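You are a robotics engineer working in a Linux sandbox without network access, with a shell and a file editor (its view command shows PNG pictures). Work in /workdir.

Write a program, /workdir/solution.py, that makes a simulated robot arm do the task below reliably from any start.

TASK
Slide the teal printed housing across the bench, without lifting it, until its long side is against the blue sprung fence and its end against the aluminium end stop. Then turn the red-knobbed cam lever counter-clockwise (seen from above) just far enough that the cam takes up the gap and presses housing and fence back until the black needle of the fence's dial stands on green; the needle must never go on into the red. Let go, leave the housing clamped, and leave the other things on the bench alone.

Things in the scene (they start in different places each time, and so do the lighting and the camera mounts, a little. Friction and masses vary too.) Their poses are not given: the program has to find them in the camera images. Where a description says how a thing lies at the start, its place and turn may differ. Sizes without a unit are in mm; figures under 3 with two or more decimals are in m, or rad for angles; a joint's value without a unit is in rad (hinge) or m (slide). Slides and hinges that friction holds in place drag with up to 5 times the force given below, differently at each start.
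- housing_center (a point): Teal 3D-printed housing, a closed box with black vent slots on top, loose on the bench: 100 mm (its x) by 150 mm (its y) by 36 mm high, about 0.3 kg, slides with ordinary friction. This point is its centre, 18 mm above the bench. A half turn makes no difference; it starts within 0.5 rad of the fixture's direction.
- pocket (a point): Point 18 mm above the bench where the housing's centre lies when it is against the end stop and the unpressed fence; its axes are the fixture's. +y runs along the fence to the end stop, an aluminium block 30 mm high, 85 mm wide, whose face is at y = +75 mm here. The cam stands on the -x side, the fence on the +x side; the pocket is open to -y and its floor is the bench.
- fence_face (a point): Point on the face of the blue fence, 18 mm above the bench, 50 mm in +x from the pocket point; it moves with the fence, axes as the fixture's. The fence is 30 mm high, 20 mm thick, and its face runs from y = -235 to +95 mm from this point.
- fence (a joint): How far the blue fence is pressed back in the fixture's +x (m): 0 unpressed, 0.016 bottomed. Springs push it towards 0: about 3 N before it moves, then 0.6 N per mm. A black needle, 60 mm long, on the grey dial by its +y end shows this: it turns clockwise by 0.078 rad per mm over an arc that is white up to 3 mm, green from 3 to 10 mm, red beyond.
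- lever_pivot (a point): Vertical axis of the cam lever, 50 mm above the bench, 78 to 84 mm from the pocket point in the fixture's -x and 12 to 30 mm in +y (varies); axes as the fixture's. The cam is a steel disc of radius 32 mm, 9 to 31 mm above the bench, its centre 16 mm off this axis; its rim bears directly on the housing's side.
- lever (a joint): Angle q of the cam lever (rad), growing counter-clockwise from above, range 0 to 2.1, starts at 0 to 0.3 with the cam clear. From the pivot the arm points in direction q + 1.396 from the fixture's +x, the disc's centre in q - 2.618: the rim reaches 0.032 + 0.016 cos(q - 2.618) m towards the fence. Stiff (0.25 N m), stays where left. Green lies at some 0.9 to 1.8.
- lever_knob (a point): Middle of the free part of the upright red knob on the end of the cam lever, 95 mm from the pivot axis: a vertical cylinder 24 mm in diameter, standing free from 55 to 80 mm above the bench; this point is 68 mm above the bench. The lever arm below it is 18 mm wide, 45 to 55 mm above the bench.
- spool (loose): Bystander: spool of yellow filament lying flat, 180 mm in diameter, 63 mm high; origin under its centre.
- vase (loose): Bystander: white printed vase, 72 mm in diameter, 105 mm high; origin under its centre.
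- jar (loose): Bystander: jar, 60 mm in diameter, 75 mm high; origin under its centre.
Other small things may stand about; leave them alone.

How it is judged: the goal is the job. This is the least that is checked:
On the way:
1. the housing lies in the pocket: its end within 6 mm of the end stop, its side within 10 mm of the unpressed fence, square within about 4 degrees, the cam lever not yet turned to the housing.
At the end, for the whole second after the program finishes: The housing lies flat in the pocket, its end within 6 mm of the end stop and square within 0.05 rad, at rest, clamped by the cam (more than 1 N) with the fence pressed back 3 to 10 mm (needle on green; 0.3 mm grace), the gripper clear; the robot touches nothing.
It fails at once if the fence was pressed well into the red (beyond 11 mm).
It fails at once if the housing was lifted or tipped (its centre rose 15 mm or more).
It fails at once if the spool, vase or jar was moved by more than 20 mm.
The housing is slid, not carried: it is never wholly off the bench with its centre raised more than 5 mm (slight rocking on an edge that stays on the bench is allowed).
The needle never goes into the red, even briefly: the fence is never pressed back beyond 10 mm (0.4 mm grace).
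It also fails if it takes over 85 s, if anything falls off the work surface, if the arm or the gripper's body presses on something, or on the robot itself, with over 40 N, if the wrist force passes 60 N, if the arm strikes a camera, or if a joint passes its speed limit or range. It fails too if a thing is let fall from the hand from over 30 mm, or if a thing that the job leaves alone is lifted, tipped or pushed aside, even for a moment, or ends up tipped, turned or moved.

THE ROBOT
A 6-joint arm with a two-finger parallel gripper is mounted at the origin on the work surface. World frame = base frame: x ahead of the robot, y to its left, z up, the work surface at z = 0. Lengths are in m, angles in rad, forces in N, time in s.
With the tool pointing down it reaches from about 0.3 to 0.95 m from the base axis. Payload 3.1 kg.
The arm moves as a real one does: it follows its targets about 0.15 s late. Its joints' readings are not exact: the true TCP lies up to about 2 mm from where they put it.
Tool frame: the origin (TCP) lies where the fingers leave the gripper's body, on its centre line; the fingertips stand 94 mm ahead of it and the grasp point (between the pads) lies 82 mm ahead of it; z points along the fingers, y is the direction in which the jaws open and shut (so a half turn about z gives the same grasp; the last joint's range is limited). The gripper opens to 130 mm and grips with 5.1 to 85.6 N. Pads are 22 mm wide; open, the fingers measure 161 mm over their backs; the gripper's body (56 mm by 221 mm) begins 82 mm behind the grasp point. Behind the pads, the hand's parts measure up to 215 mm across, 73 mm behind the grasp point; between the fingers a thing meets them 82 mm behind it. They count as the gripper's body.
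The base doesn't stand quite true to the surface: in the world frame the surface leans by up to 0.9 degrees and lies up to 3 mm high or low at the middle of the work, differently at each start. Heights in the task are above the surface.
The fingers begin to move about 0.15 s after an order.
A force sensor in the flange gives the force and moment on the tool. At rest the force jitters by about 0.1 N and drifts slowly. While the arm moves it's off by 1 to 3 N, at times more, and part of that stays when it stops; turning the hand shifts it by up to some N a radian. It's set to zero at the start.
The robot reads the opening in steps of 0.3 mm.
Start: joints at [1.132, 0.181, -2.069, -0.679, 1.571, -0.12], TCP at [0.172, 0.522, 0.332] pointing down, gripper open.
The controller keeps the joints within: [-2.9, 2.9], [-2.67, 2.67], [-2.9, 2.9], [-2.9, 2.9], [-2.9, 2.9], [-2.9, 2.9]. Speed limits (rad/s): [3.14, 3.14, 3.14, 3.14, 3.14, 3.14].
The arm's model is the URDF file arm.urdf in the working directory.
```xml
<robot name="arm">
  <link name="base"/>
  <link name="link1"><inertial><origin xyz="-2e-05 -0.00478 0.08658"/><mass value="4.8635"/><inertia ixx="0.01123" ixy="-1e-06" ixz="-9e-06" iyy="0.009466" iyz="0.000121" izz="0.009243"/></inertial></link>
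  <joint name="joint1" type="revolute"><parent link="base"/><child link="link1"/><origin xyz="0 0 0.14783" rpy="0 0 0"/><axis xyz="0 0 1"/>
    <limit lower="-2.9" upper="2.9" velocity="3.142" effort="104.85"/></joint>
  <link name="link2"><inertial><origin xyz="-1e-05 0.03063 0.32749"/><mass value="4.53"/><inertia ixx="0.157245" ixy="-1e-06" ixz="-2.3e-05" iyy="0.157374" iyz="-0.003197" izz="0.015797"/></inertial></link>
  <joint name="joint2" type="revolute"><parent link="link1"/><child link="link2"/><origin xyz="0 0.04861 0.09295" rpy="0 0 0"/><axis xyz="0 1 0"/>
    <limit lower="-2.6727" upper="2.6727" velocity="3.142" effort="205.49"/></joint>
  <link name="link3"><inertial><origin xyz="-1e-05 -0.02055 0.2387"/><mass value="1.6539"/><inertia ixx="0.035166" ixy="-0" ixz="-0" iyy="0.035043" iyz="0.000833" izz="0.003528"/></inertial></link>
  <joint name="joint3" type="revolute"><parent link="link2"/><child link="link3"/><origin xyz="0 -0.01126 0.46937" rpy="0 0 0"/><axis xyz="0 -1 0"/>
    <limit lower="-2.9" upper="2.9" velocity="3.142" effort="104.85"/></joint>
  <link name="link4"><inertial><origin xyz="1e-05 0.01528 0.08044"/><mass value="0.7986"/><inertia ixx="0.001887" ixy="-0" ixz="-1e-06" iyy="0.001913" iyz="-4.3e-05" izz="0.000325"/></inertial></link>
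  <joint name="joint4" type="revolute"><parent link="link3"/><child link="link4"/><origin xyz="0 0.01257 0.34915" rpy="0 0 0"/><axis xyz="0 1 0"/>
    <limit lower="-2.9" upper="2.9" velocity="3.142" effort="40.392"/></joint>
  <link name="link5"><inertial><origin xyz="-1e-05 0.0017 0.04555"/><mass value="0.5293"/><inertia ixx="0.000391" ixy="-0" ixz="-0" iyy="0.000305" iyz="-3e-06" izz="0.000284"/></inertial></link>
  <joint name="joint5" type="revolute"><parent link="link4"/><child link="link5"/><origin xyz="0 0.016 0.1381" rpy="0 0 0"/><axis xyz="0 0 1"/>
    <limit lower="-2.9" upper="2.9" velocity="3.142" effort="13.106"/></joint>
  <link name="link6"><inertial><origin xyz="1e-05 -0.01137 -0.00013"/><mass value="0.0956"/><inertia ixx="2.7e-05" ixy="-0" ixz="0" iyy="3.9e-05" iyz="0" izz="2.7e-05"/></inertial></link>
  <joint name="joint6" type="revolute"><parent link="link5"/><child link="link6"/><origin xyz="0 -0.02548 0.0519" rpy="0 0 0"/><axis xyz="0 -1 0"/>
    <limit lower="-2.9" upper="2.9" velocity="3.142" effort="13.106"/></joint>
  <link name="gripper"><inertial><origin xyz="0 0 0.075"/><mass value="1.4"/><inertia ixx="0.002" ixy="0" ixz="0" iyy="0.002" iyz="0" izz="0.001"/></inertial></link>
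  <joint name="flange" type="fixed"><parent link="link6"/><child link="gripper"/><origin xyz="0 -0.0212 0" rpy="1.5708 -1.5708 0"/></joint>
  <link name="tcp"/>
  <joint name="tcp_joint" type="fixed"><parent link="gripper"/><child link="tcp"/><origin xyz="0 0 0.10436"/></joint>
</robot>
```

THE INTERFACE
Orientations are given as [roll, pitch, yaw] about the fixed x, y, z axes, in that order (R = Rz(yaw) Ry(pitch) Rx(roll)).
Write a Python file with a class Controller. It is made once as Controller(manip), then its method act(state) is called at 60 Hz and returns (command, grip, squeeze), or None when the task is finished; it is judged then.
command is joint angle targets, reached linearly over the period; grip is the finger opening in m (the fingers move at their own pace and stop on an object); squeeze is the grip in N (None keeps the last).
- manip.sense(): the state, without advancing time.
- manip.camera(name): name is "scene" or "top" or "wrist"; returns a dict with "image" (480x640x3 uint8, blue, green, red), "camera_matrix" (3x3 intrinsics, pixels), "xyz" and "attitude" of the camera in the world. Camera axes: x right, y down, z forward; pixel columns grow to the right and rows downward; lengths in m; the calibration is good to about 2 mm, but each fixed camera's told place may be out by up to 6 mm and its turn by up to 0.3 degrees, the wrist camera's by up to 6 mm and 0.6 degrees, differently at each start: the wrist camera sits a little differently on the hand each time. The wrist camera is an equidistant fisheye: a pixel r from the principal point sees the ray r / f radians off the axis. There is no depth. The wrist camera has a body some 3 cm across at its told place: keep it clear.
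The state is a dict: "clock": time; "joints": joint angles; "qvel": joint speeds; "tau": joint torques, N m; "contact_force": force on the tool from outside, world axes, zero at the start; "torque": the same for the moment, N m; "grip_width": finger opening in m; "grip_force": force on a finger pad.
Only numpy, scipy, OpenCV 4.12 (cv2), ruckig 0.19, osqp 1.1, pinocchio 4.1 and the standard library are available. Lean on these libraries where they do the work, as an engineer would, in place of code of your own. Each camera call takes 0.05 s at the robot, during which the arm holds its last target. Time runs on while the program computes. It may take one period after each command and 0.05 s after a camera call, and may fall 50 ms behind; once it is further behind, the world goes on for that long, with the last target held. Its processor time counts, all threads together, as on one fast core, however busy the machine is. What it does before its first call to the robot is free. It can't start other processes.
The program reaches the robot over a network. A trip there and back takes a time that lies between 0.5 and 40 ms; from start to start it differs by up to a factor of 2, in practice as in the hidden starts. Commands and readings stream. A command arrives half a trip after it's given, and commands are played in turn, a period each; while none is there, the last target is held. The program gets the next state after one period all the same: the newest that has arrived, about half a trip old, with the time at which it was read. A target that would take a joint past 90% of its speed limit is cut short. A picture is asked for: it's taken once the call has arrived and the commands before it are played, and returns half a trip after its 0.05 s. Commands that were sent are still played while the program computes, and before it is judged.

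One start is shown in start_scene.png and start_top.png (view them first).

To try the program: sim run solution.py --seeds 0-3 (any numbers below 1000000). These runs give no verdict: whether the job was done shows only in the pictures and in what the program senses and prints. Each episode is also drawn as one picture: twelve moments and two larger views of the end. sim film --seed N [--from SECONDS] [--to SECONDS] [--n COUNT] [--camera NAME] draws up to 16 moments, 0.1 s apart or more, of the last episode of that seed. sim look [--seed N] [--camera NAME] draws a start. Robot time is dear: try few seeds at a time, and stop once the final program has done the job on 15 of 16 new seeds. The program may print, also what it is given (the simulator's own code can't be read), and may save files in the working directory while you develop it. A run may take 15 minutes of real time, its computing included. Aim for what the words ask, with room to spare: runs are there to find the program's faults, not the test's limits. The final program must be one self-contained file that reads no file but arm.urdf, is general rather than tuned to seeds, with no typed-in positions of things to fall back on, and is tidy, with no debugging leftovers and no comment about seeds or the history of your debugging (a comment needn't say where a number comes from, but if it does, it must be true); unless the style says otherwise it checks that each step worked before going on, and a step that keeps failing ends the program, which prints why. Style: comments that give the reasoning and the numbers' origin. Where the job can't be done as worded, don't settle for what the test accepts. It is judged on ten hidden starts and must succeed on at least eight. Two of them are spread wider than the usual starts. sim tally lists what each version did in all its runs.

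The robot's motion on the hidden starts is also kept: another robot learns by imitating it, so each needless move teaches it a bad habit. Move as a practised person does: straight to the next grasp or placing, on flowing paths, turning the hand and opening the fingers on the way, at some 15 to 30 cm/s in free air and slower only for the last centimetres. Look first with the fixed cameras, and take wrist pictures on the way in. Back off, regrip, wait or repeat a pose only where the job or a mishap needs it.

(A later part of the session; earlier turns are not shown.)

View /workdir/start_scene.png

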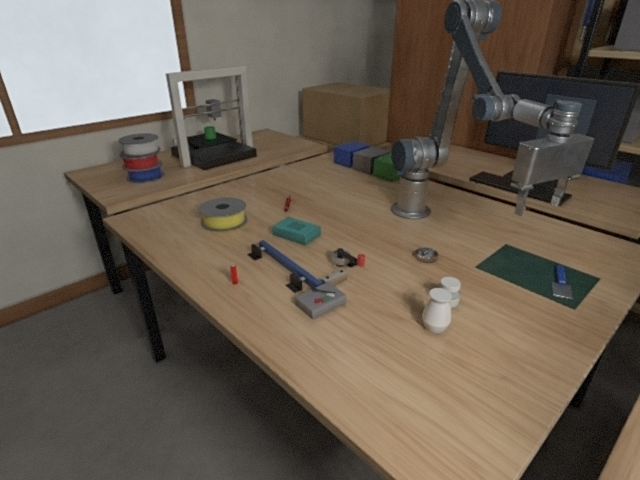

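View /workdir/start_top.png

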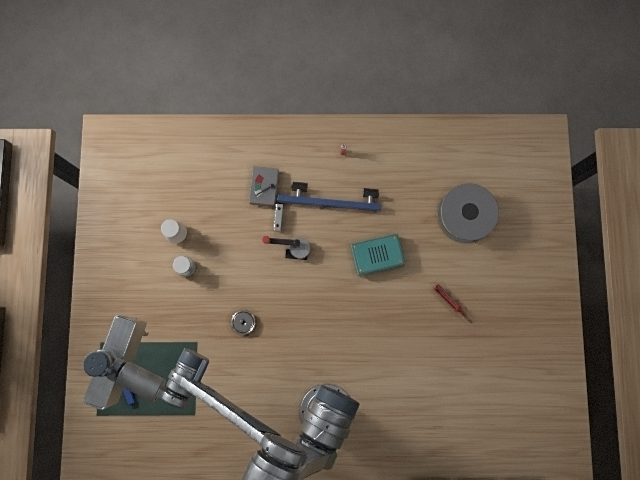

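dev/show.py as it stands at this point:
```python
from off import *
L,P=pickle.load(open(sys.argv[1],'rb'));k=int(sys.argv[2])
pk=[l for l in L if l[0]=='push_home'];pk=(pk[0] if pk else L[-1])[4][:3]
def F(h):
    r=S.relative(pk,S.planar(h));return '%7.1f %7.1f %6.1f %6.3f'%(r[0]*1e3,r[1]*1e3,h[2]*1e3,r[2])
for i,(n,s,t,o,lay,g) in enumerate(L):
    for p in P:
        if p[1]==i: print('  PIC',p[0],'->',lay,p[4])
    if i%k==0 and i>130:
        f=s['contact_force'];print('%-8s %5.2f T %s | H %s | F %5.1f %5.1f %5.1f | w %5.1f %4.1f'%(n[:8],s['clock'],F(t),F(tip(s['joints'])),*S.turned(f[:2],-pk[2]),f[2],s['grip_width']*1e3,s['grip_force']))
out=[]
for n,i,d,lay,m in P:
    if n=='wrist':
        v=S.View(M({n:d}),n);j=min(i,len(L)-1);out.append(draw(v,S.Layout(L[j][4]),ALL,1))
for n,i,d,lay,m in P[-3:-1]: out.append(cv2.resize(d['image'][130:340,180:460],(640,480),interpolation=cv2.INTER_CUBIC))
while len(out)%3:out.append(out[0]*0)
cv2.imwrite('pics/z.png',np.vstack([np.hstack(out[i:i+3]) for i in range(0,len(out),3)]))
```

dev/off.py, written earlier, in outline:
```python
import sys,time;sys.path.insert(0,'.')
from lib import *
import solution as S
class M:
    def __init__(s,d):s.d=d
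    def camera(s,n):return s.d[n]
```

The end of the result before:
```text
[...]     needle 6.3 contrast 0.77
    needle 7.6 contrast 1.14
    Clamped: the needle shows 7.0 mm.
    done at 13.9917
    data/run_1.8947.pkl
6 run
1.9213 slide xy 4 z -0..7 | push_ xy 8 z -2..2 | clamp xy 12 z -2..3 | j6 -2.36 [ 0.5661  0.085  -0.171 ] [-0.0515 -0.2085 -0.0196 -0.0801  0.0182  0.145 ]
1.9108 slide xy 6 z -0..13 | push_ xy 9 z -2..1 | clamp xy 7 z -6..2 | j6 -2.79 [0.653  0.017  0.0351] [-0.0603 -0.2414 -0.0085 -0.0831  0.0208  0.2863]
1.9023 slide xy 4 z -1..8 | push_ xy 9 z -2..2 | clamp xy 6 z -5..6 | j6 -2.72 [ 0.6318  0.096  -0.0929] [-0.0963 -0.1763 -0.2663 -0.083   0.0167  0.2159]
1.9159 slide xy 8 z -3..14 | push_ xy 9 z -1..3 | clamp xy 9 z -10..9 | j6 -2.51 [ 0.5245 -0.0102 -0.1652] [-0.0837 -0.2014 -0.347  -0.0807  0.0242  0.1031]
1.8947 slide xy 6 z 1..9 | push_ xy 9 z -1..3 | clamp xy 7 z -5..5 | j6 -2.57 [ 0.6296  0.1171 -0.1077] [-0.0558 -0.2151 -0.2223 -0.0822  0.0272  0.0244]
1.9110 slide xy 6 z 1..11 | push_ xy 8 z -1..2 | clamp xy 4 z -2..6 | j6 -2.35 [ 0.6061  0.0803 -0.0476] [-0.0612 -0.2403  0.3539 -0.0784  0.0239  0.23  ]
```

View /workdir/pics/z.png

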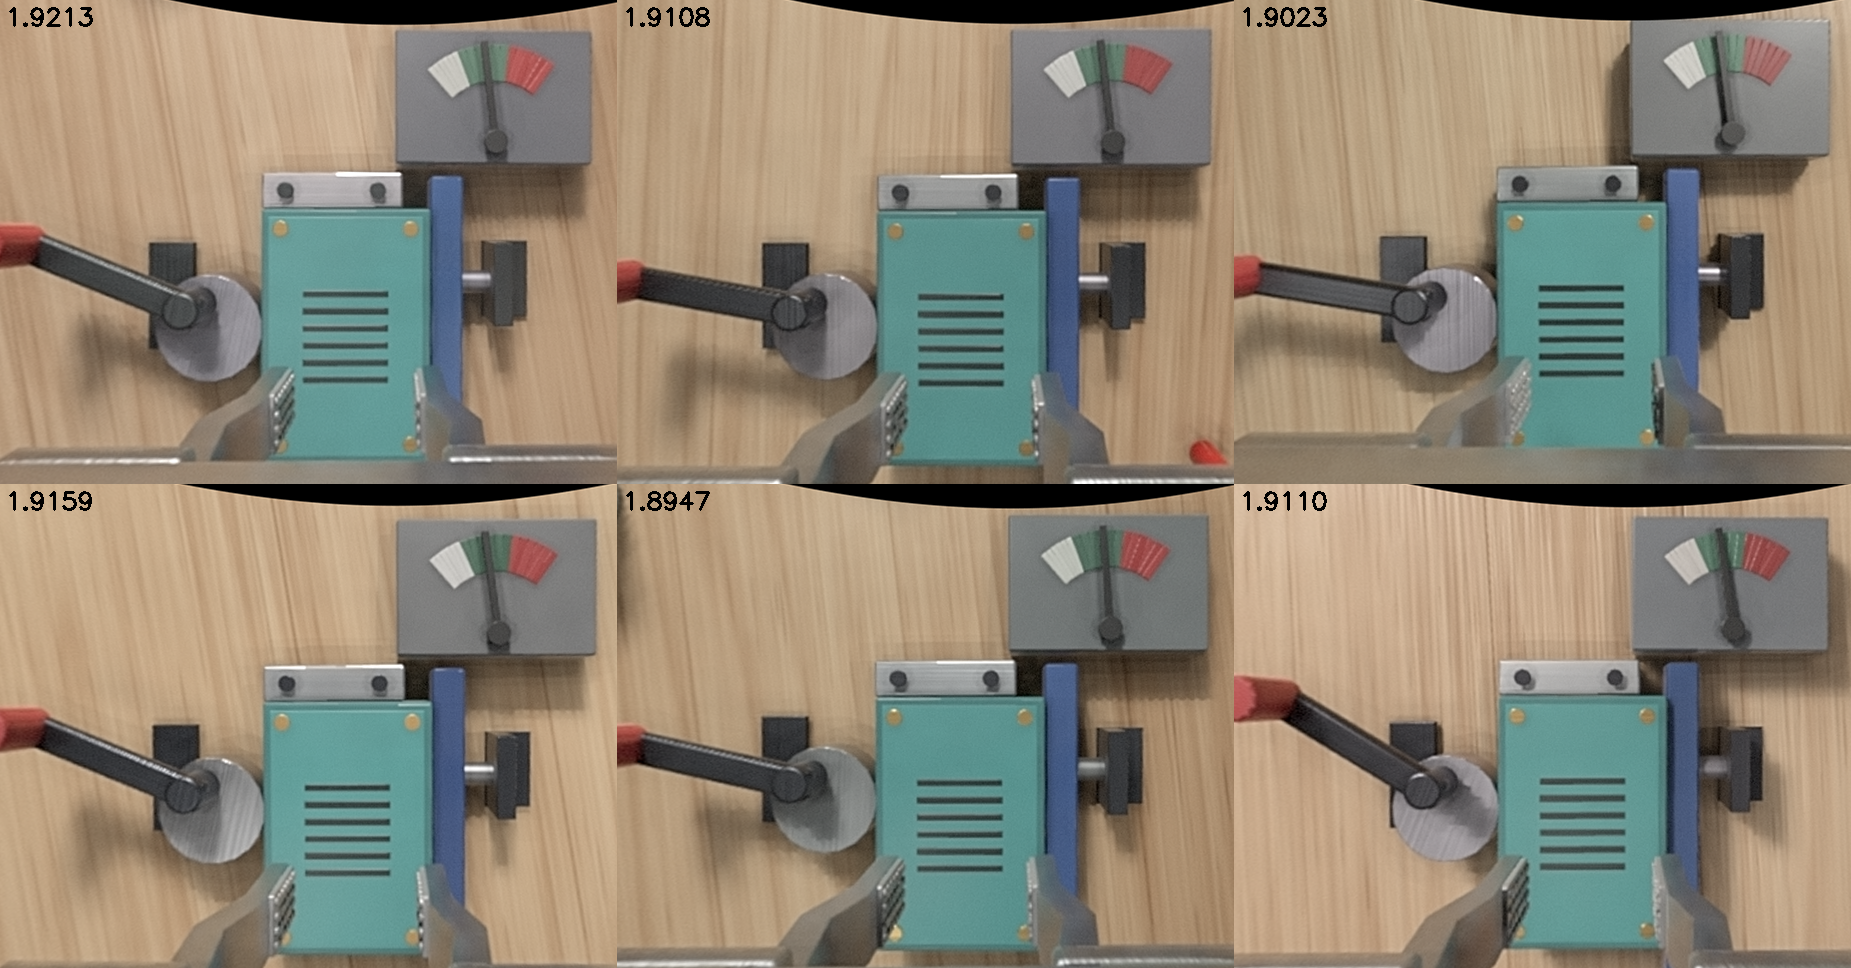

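```bash
cd /workdir; python dev/show.py data/run_1.9159.pkl 4 | grep -E "slide|clamp"; cat > dev/m5.py <<'E'
from off import *
for f in sorted(glob.glob('data/run*')):
    L,P=pickle.load(open(f,'rb'));pk=L[-1][4]
    F=np.array([l[1]['contact_force'] for l in L]);Fm=np.array([np.median(F[max(0,i-3):i+1],0) for i in range(len(F))])
    ix=[i for i,l in enumerate(L) if l[0]=='push_home'];p=-Fm[ix,:2]@S.direction(pk[2]+np.pi/2)
    e=[p[i]-np.median(p[max(0,i-30):i]) for i in range(1,len(p)-8)]
    sp=np.linalg.norm(F-Fm,axis=1);i=sp.argmax()
    print(f,'push excess %.1f'%max(e),'spike',L[i][0],np.linalg.norm(F[i-2:i+5],axis=1).round(0))
E
python dev/m5.py; for s in $(seq 100 135); do p=$(sim look --seed $s --camera top | sed 's/picture: //'); mv $p data/top_$s.png; done; python -c "
import cv2;print(cv2.imread('data/top_100.png').shape)"
```

```bash
cd /workdir; ls pics | grep film | tail -7; cp pics/$(ls -t pics | grep 'film.*_2.png' | head -1) pics/f.png
```

View /workdir/pics/f.png

```text
slide_to  4.71 T  -103.3  -255.6   12.1 -0.343 | H  -103.6  -256.3   12.2 -0.342 | F  -1.5   0.6   5.3 | w 100.2 14.0
slide_to  4.78 T  -102.5  -255.0   12.0 -0.341 | H  -103.6  -256.3   12.2 -0.342 | F  -0.7   0.5   5.4 | w 100.2 14.0
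slide_to  4.84 T   -99.9  -252.8   12.0 -0.334 | H  -103.6  -256.3   12.2 -0.342 | F  -1.1   0.6   5.3 | w 100.2 14.0
slide_to  4.91 T   -94.8  -248.8   12.1 -0.321 | H  -103.6  -256.2   12.2 -0.342 | F  -2.3  -0.8   6.5 | w 100.2 14.0
slide_to  4.97 T   -87.9  -243.2   12.2 -0.303 | H  -102.2  -255.9   12.1 -0.339 | F  -5.1  -4.5  11.5 | w 100.2 14.0
slide_to  5.04 T   -80.3  -237.0   12.7 -0.282 | H   -98.0  -253.1   12.2 -0.329 | F  -5.8  -4.9  13.6 | w 100.2 14.0
slide_to  5.11 T   -72.7  -230.9   13.2 -0.262 | H   -92.2  -248.6   12.2 -0.314 | F  -3.4  -4.6  11.2 | w 100.2 14.0
slide_to  5.17 T   -65.0  -224.7   13.7 -0.242 | H   -85.4  -243.2   12.3 -0.296 | F  -2.7  -3.4   6.9 | w 100.2 14.0
slide_to  5.24 T   -57.4  -218.6   13.8 -0.222 | H   -78.2  -237.1   12.4 -0.278 | F  -1.9  -1.8   3.4 | w 100.2 13.9
slide_to  5.31 T   -49.8  -212.5   13.7 -0.201 | H   -70.7  -230.8   12.6 -0.264 | F  -1.8  -1.9   2.0 | w 100.2 13.9
slide_to  5.38 T   -42.2  -206.3   13.6 -0.181 | H   -62.8  -224.1   12.7 -0.241 | F  -2.0  -1.2   1.9 | w 100.2 13.9
slide_to  5.44 T   -34.6  -200.2   13.4 -0.161 | H   -54.8  -217.3   12.8 -0.218 | F  -1.9  -1.3   2.2 | w 100.2 13.9
slide_to  5.51 T   -27.6  -194.6   13.2 -0.143 | H   -46.7  -210.6   12.9 -0.196 | F  -2.6  -1.9   1.8 | w 100.2 13.9
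slide_to  5.58 T   -22.5  -190.5   13.0 -0.129 | H   -38.9  -204.1   13.0 -0.174 | F  -1.7  -0.7   1.6 | w 100.2 13.9
slide_to  5.64 T   -19.8  -188.3   12.8 -0.122 | H   -31.8  -197.8   13.1 -0.154 | F  -0.3  -0.2  -0.5 | w 100.2 13.9
slide_to  5.71 T   -19.0  -187.7   12.5 -0.120 | H   -25.9  -191.6   13.2 -0.136 | F   1.4   0.0  -2.1 | w 100.2 13.9
slide_to  5.78 T   -19.0  -187.6   12.1 -0.120 | H   -21.9  -187.6   13.3 -0.126 | F   0.3  -0.1  -1.9 | w 100.2 13.9
slide_to  5.84 T   -19.0  -187.6   12.1 -0.120 | H   -20.2  -187.0   13.2 -0.120 | F  -0.1  -0.2  -1.8 | w 100.2 13.9
slide_to  5.91 T   -19.0  -187.6   12.1 -0.120 | H   -19.4  -187.4   13.1 -0.115 | F  -1.4   0.1   1.1 | w 100.2 14.0
clamp    11.43 T   -76.8   124.1   60.8 -0.140 | H   -76.9   125.0   60.8 -0.140 | F   0.1   0.1   2.0 | w  23.5 30.1
clamp    11.50 T   -77.4   124.2   60.8 -0.133 | H   -76.8   125.0   60.8 -0.140 | F  -0.8  -0.7   2.2 | w  23.5 30.0
clamp    11.57 T   -79.8   124.3   60.9 -0.108 | H   -76.9   125.0   60.8 -0.138 | F   0.3   0.2   1.7 | w  23.5 30.0
clamp    11.63 T   -84.4   124.4   60.9 -0.060 | H   -77.0   125.0   60.8 -0.131 | F   5.9   2.9  -2.4 | w  23.5 30.0
clamp    11.70 T   -90.9   124.2   60.8  0.009 | H   -78.6   125.0   60.8 -0.110 | F   4.4   5.5   1.1 | w  23.5 30.0
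clamp    11.77 T   -98.6   123.3   60.8  0.090 | H   -82.3   125.2   60.8 -0.070 | F   3.7   6.8   2.6 | w  23.5 30.0
clamp    11.83 T  -106.2   121.9   60.9  0.172 | H   -87.7   125.1   60.8 -0.012 | F   3.4   7.1   2.9 | w  23.5 30.0
clamp    11.90 T  -113.7   119.8   61.1  0.254 | H   -94.5   124.6   60.8  0.058 | F   2.4   7.8   3.3 | w  23.5 30.0
clamp    11.97 T  -121.1   117.2   61.2  0.337 | H  -101.8   123.4   60.7  0.134 | F   2.1   9.2   2.7 | w  23.5 30.0
clamp    12.03 T  -128.2   114.0   61.3  0.419 | H  -109.3   121.7   60.7  0.214 | F   2.2   8.5   1.1 | w  23.5 30.0
clamp    12.10 T  -135.0   110.2   61.3  0.501 | H  -116.8   119.3   60.7  0.295 | F   2.1   7.8  -0.5 | w  23.5 30.0
clamp    12.17 T  -141.5   105.8   61.2  0.583 | H  -124.1   116.3   60.6  0.378 | F   3.7   5.6  -2.5 | w  23.5 30.0
clamp    12.23 T  -147.5   100.9   61.0  0.665 | H  -131.1   112.7   60.6  0.460 | F   4.7   3.8  -1.3 | w  23.5 30.0
clamp    12.30 T  -153.1    95.5   60.9  0.747 | H  -137.7   108.6   60.5  0.542 | F   3.0   4.3  -1.6 | w  23.5 30.0
clamp    12.37 T  -157.8    90.1   60.7  0.822 | H  -144.0   103.8   60.6  0.624 | F   3.5   5.1  -7.6 | w  23.5 30.0
clamp    12.43 T  -161.1    85.9   60.2  0.878 | H  -149.8    98.7   60.5  0.705 | F   4.5   4.5  -9.7 | w  23.5 30.1
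clamp    12.50 T  -163.3    82.7   59.5  0.920 | H  -154.6    93.8   60.5  0.778 | F   5.4   4.4  -8.8 | w  23.5 30.0
clamp    12.57 T  -165.3    79.6   58.8  0.959 | H  -158.2    89.6   60.4  0.838 | F   2.8   5.6  -4.6 | w  23.5 30.1
clamp    12.63 T  -167.2    76.4   58.5  0.997 | H  -160.9    86.0   60.3  0.889 | F   0.3   4.6   2.9 | w  23.5 30.0
clamp    12.70 T  -168.9    73.2   58.6  1.036 | H  -163.0    82.9   60.2  0.934 | F  -0.8   6.8   7.5 | w  23.5 30.0
clamp    12.77 T  -170.5    69.8   59.0  1.075 | H  -164.9    79.8   60.1  0.976 | F  -1.2   8.4   9.2 | w  23.5 30.0
clamp    12.83 T  -171.9    66.7   59.5  1.111 | H  -166.8    76.6   60.1  1.016 | F  -1.5   8.3   8.5 | w  23.5 30.0
clamp    12.90 T  -172.8    64.5   60.0  1.136 | H  -168.6    73.2   60.1  1.055 | F   0.1   7.7   3.2 | w  23.5 30.0
clamp    12.97 T  -173.0    63.9   60.1  1.143 | H  -170.2    70.1   60.2  1.089 | F   2.8   7.1  -2.5 | w  23.5 30.0
clamp    13.03 T  -173.0    63.9   60.1  1.143 | H  -171.2    67.8   60.2  1.115 | F   3.9   7.6  -7.4 | w  23.5 30.0
clamp    13.10 T  -173.0    63.9   60.1  1.143 | H  -171.7    66.5   60.2  1.129 | F   4.2   7.5  -7.8 | w  23.5 30.0
data/run_1.8947.pkl push excess 1.6 spike grip_knob [2. 1. 7. 2. 1. 1. 2.]
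data/run_1.9023.pkl push excess 2.5 spike grip_housing [ 1.  1. 10.  3.  5.  5.  5.]
data/run_1.9108.pkl push excess 3.0 spike grip_knob [1. 1. 9. 2. 1. 2. 1.]
data/run_1.9110.pkl push excess 1.8 spike grip_knob [ 2.  3. 12.  2.  2.  2.  2.]
data/run_1.9159.pkl push excess 1.9 spike withdraw [12.  9.  3.  3.  3.  2.  3.]
data/run_1.9213.pkl push excess 1.1 spike grip_knob [ 2.  2. 10.  1.  1.  1.  1.]
(480, 640, 3)
```

```text
film_13_1.png
film_19_2.png
film_19_3.png
film_19_4.png
film_19_5.png
film_19_6.png
film_19_7.png
```

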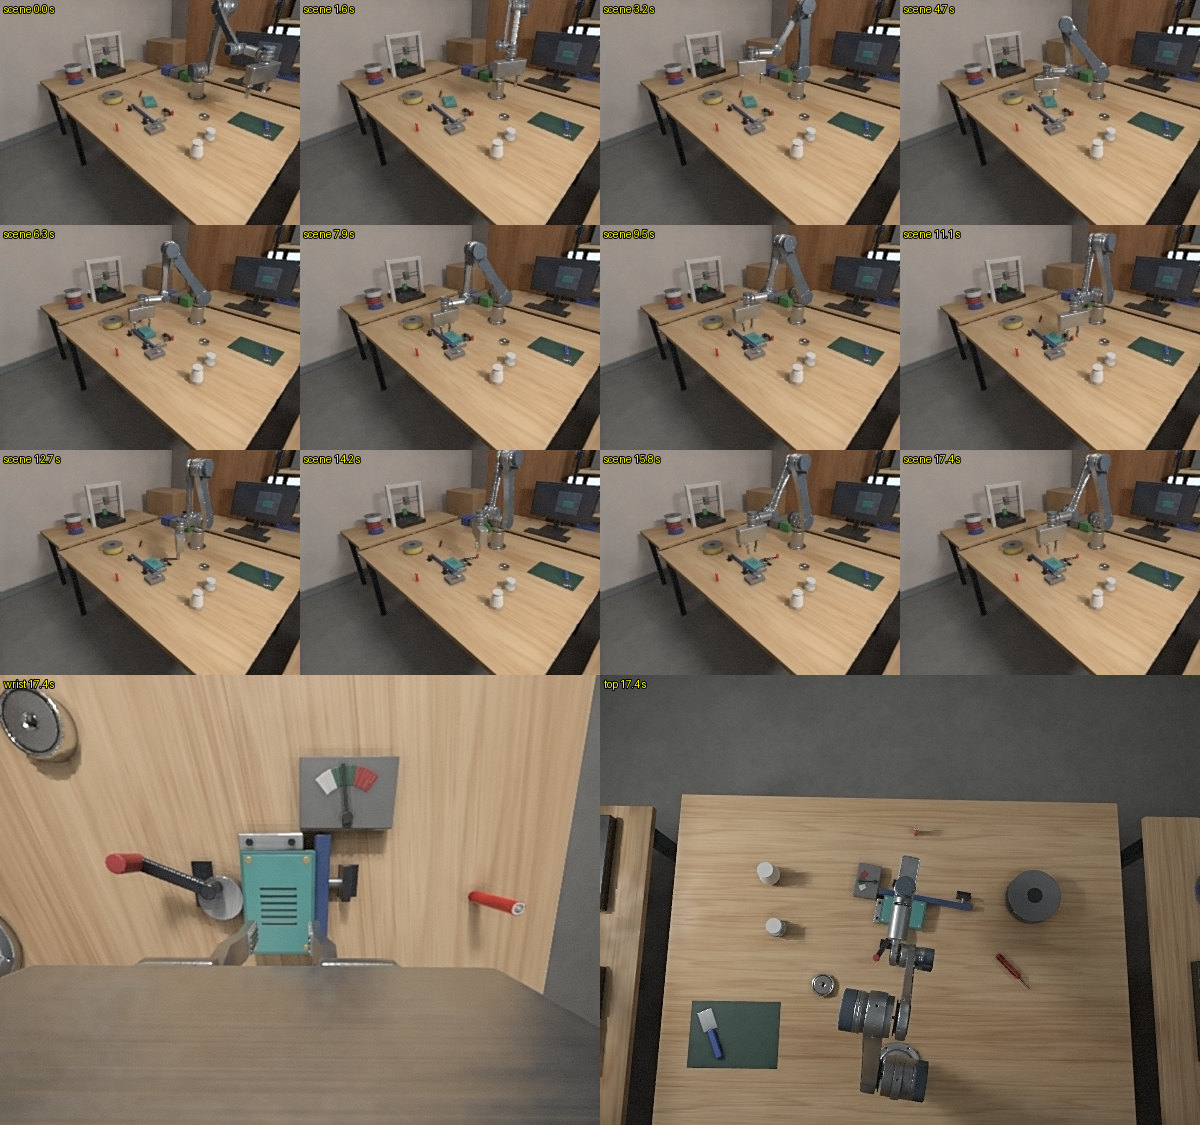

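```bash
cd /workdir; cat > dev/m6.py <<'E'
from off import *
base=pickle.load(open(sorted(glob.glob('data/snap*'))[3],'rb'))['top'];out=[]
for f in sorted(glob.glob('data/top_*.png')):
    d=dict(base,image=cv2.imread(f));v=S.View(M({'top':d}),'top')
    try: L=S.survey(v)
    except S.Failure as e: print(f,e);continue
    def lv(fr,pts,z,c): return float(np.median(S.shares(v.sample(S.with_height(S.place(fr,np.array(pts)[None]),z))[0])@np.float32(c)))
    fe=[(.06,y) for y in np.linspace(-.2,.08,20)];wood=[(-.2,y) for y in np.linspace(-.2,.08,20)]
    dl=S.Dial(v,L.pocket)
    print(f[9:12],L.values[[0,1,2,4,5,6,7,8,9]].round(3),'grip %.3f'%S.choose_grip(v,L),'blue %.3f dial %.3f teal %.3f red %.2f wood %.2f'%(lv(L.pocket,fe,.03,S.BLUE),lv(L.pocket,[(.14,.12),(.13,.115)],.03,S.BLUE),lv(L.housing_in_world(),[(0,.05),(0,-.05)],.03,S.TEAL),lv(S.arm_frame(L),[(.095,0)],.08,S.RED),lv(L.pocket,wood,0,S.RED)),'rest %.1f %.2f'%(dl.PRESSES[dl.at_rest.argmax()]*1e3,dl.at_rest.max()))
    out.append(ortho(d,0,L.pocket[:2],L.pocket[2],.02,-.33,.2,-.5,.33,.0025))
cv2.imwrite('pics/z.png',np.vstack([np.hstack(out[i:i+9]) for i in range(0,len(out)-8,9)]))
E
python dev/m6.py
```

View /workdir/pics/z.png

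```text
100 [ 0.524  0.149 -0.139 -0.061 -0.236 -0.214 -0.078  0.022  0.269] grip -0.057 blue 0.089 dial -0.004 teal 0.123 red 0.21 wood 0.05 rest 0.1 0.39
101 [ 0.635  0.069  0.051 -0.047 -0.236  0.176 -0.084  0.031  0.272] grip -0.057 blue 0.134 dial 0.007 teal 0.151 red 0.25 wood 0.05 rest 0.1 0.54
102 [ 0.58   0.13  -0.034 -0.044 -0.231 -0.16  -0.079  0.018  0.218] grip -0.057 blue 0.109 dial 0.001 teal 0.129 red 0.21 wood 0.05 rest 0.2 0.47
103 [ 0.499  0.103  0.179 -0.061 -0.219  0.248 -0.081  0.014  0.076] grip -0.057 blue 0.133 dial 0.000 teal 0.146 red 0.26 wood 0.05 rest 0.1 0.55
104 [ 0.594  0.076 -0.133 -0.065 -0.19   0.036 -0.083  0.026  0.305] grip -0.057 blue 0.123 dial 0.002 teal 0.146 red 0.25 wood 0.04 rest 0.1 0.81
105 [ 0.578  0.175  0.009 -0.065 -0.23   0.235 -0.082  0.016  0.12 ] grip -0.057 blue 0.127 dial 0.004 teal 0.151 red 0.27 wood 0.06 rest 0.2 0.56
106 [ 0.538  0.016  0.036 -0.081 -0.245 -0.43  -0.078  0.013  0.022] grip -0.057 blue 0.112 dial 0.003 teal 0.153 red 0.22 wood 0.06 rest 0.2 0.44
107 [ 0.64   0.021  0.122 -0.09  -0.188 -0.291 -0.08   0.013  0.236] grip -0.057 blue 0.119 dial 0.004 teal 0.141 red 0.26 wood 0.06 rest 0.1 0.63
108 [ 0.553  0.174 -0.063 -0.076 -0.206  0.052 -0.083  0.014  0.12 ] grip -0.057 blue 0.131 dial 0.012 teal 0.145 red 0.24 wood 0.05 rest 0.1 0.63
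109 [ 0.616  0.117 -0.069 -0.07  -0.176  0.023 -0.081  0.015  0.274] grip -0.057 blue 0.134 dial 0.008 teal 0.145 red 0.24 wood 0.05 rest 0.2 0.61
110 [ 0.502  0.156  0.03  -0.094 -0.217 -0.239 -0.082  0.028  0.125] grip -0.057 blue 0.137 dial 0.004 teal 0.147 red 0.24 wood 0.06 rest 0.0 0.59
111 [ 0.565  0.16   0.102 -0.085 -0.235  0.215 -0.08   0.013  0.275] grip -0.057 blue 0.119 dial 0.006 teal 0.149 red 0.26 wood 0.05 rest 0.1 0.60
112 [ 0.615  0.175 -0.181 -0.082 -0.197  0.32  -0.084  0.021  0.07 ] grip -0.057 blue 0.147 dial 0.003 teal 0.145 red 0.27 wood 0.07 rest 0.3 0.58
113 [ 0.537 -0.048  0.069 -0.096 -0.197  0.117 -0.081  0.029  0.067] grip -0.057 blue 0.117 dial -0.004 teal 0.137 red 0.25 wood 0.04 rest 0.0 0.46
114 [ 0.627 -0.064  0.088 -0.052 -0.245 -0.492 -0.083  0.026  0.093] grip -0.057 blue 0.132 dial 0.006 teal 0.155 red 0.25 wood 0.06 rest 0.0 0.61
data/top_115.png the top camera does not show the lever's knob
116 [ 0.551  0.258  0.231 -0.084 -0.215 -0.326 -0.083  0.025  0.055] grip -0.057 blue 0.088 dial -0.001 teal 0.121 red 0.20 wood 0.05 rest 0.1 0.30
117 [ 0.552  0.11  -0.029 -0.089 -0.209 -0.184 -0.081  0.018  0.033] grip -0.057 blue 0.135 dial -0.001 teal 0.146 red 0.24 wood 0.05 rest 0.1 0.61
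118 [ 0.606  0.204 -0.059 -0.076 -0.184  0.3   -0.081  0.013  0.19 ] grip -0.057 blue 0.118 dial 0.012 teal 0.149 red 0.27 wood 0.05 rest 0.1 0.56
119 [ 0.541  0.035 -0.114 -0.071 -0.178  0.38  -0.081  0.015  0.327] grip -0.057 blue 0.149 dial 0.010 teal 0.147 red 0.27 wood 0.04 rest 0.0 0.61
120 [ 0.587 -0.033  0.097 -0.046 -0.203 -0.031 -0.081  0.02   0.277] grip -0.057 blue 0.130 dial 0.012 teal 0.151 red 0.26 wood 0.05 rest 0.0 0.58
121 [ 0.623  0.044  0.071 -0.088 -0.249  0.18  -0.08   0.026  0.157] grip -0.057 blue 0.108 dial -0.008 teal 0.133 red 0.25 wood 0.05 rest 0.1 0.47
122 [ 0.596  0.024 -0.07  -0.05  -0.18   0.112 -0.079  0.02   0.093] grip -0.057 blue 0.096 dial -0.001 teal 0.120 red 0.22 wood 0.05 rest 0.1 0.41
123 [ 0.64   0.16  -0.106 -0.055 -0.184 -0.251 -0.082  0.023  0.061] grip -0.057 blue 0.119 dial 0.006 teal 0.144 red 0.29 wood 0.05 rest 0.2 0.49
124 [ 0.652  0.042  0.131 -0.077 -0.226 -0.348 -0.081  0.03   0.11 ] grip -0.057 blue 0.140 dial -0.000 teal 0.155 red 0.24 wood 0.05 rest 0.2 0.59
125 [ 0.628  0.143 -0.077 -0.082 -0.242  0.23  -0.083  0.027  0.145] grip -0.057 blue 0.093 dial 0.000 teal 0.123 red 0.21 wood 0.05 rest 0.0 0.45
126 [ 0.532  0.208  0.229 -0.07  -0.24  -0.398 -0.082  0.013  0.104] grip -0.057 blue 0.119 dial 0.010 teal 0.145 red 0.24 wood 0.05 rest -0.1 0.60
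127 [ 0.588  0.023  0.176 -0.086 -0.248 -0.321 -0.082  0.021  0.294] grip -0.057 blue 0.102 dial 0.003 teal 0.130 red 0.24 wood 0.06 rest 0.2 0.40
128 [ 0.6    0.203 -0.012 -0.072 -0.22  -0.156 -0.084  0.02   0.114] grip -0.057 blue 0.135 dial 0.006 teal 0.143 red 0.26 wood 0.05 rest 0.2 0.51
129 [ 0.507  0.021  0.208 -0.049 -0.229  0.461 -0.08   0.027  0.242] grip -0.057 blue 0.127 dial 0.009 teal 0.150 red 0.26 wood 0.05 rest 0.1 0.55
130 [ 0.51   0.166 -0.027 -0.059 -0.249  0.261 -0.079  0.018  0.1  ] grip -0.057 blue 0.116 dial 0.003 teal 0.145 red 0.24 wood 0.05 rest 0.1 0.66
131 [ 0.598  0.032 -0.126 -0.064 -0.184  0.187 -0.083  0.031  0.26 ] grip -0.057 blue 0.143 dial 0.011 teal 0.154 red 0.27 wood 0.07 rest 0.1 0.67
132 [ 0.483  0.217  0.2   -0.046 -0.229  0.471 -0.08   0.023  0.229] grip -0.057 blue 0.117 dial 0.002 teal 0.142 red 0.21 wood 0.05 rest 0.1 0.53
133 [ 0.495  0.136  0.066 -0.067 -0.203  0.183 -0.079  0.016  0.172] grip -0.057 blue 0.107 dial -0.003 teal 0.134 red 0.22 wood 0.05 rest 0.2 0.42
data/top_134.png the top camera does not show the fence
135 [ 0.573  0.157  0.225 -0.051 -0.206 -0.329 -0.082  0.015  0.222] grip -0.057 blue 0.115 dial 0.006 teal 0.129 red 0.25 wood 0.07 rest 0.1 0.29
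```

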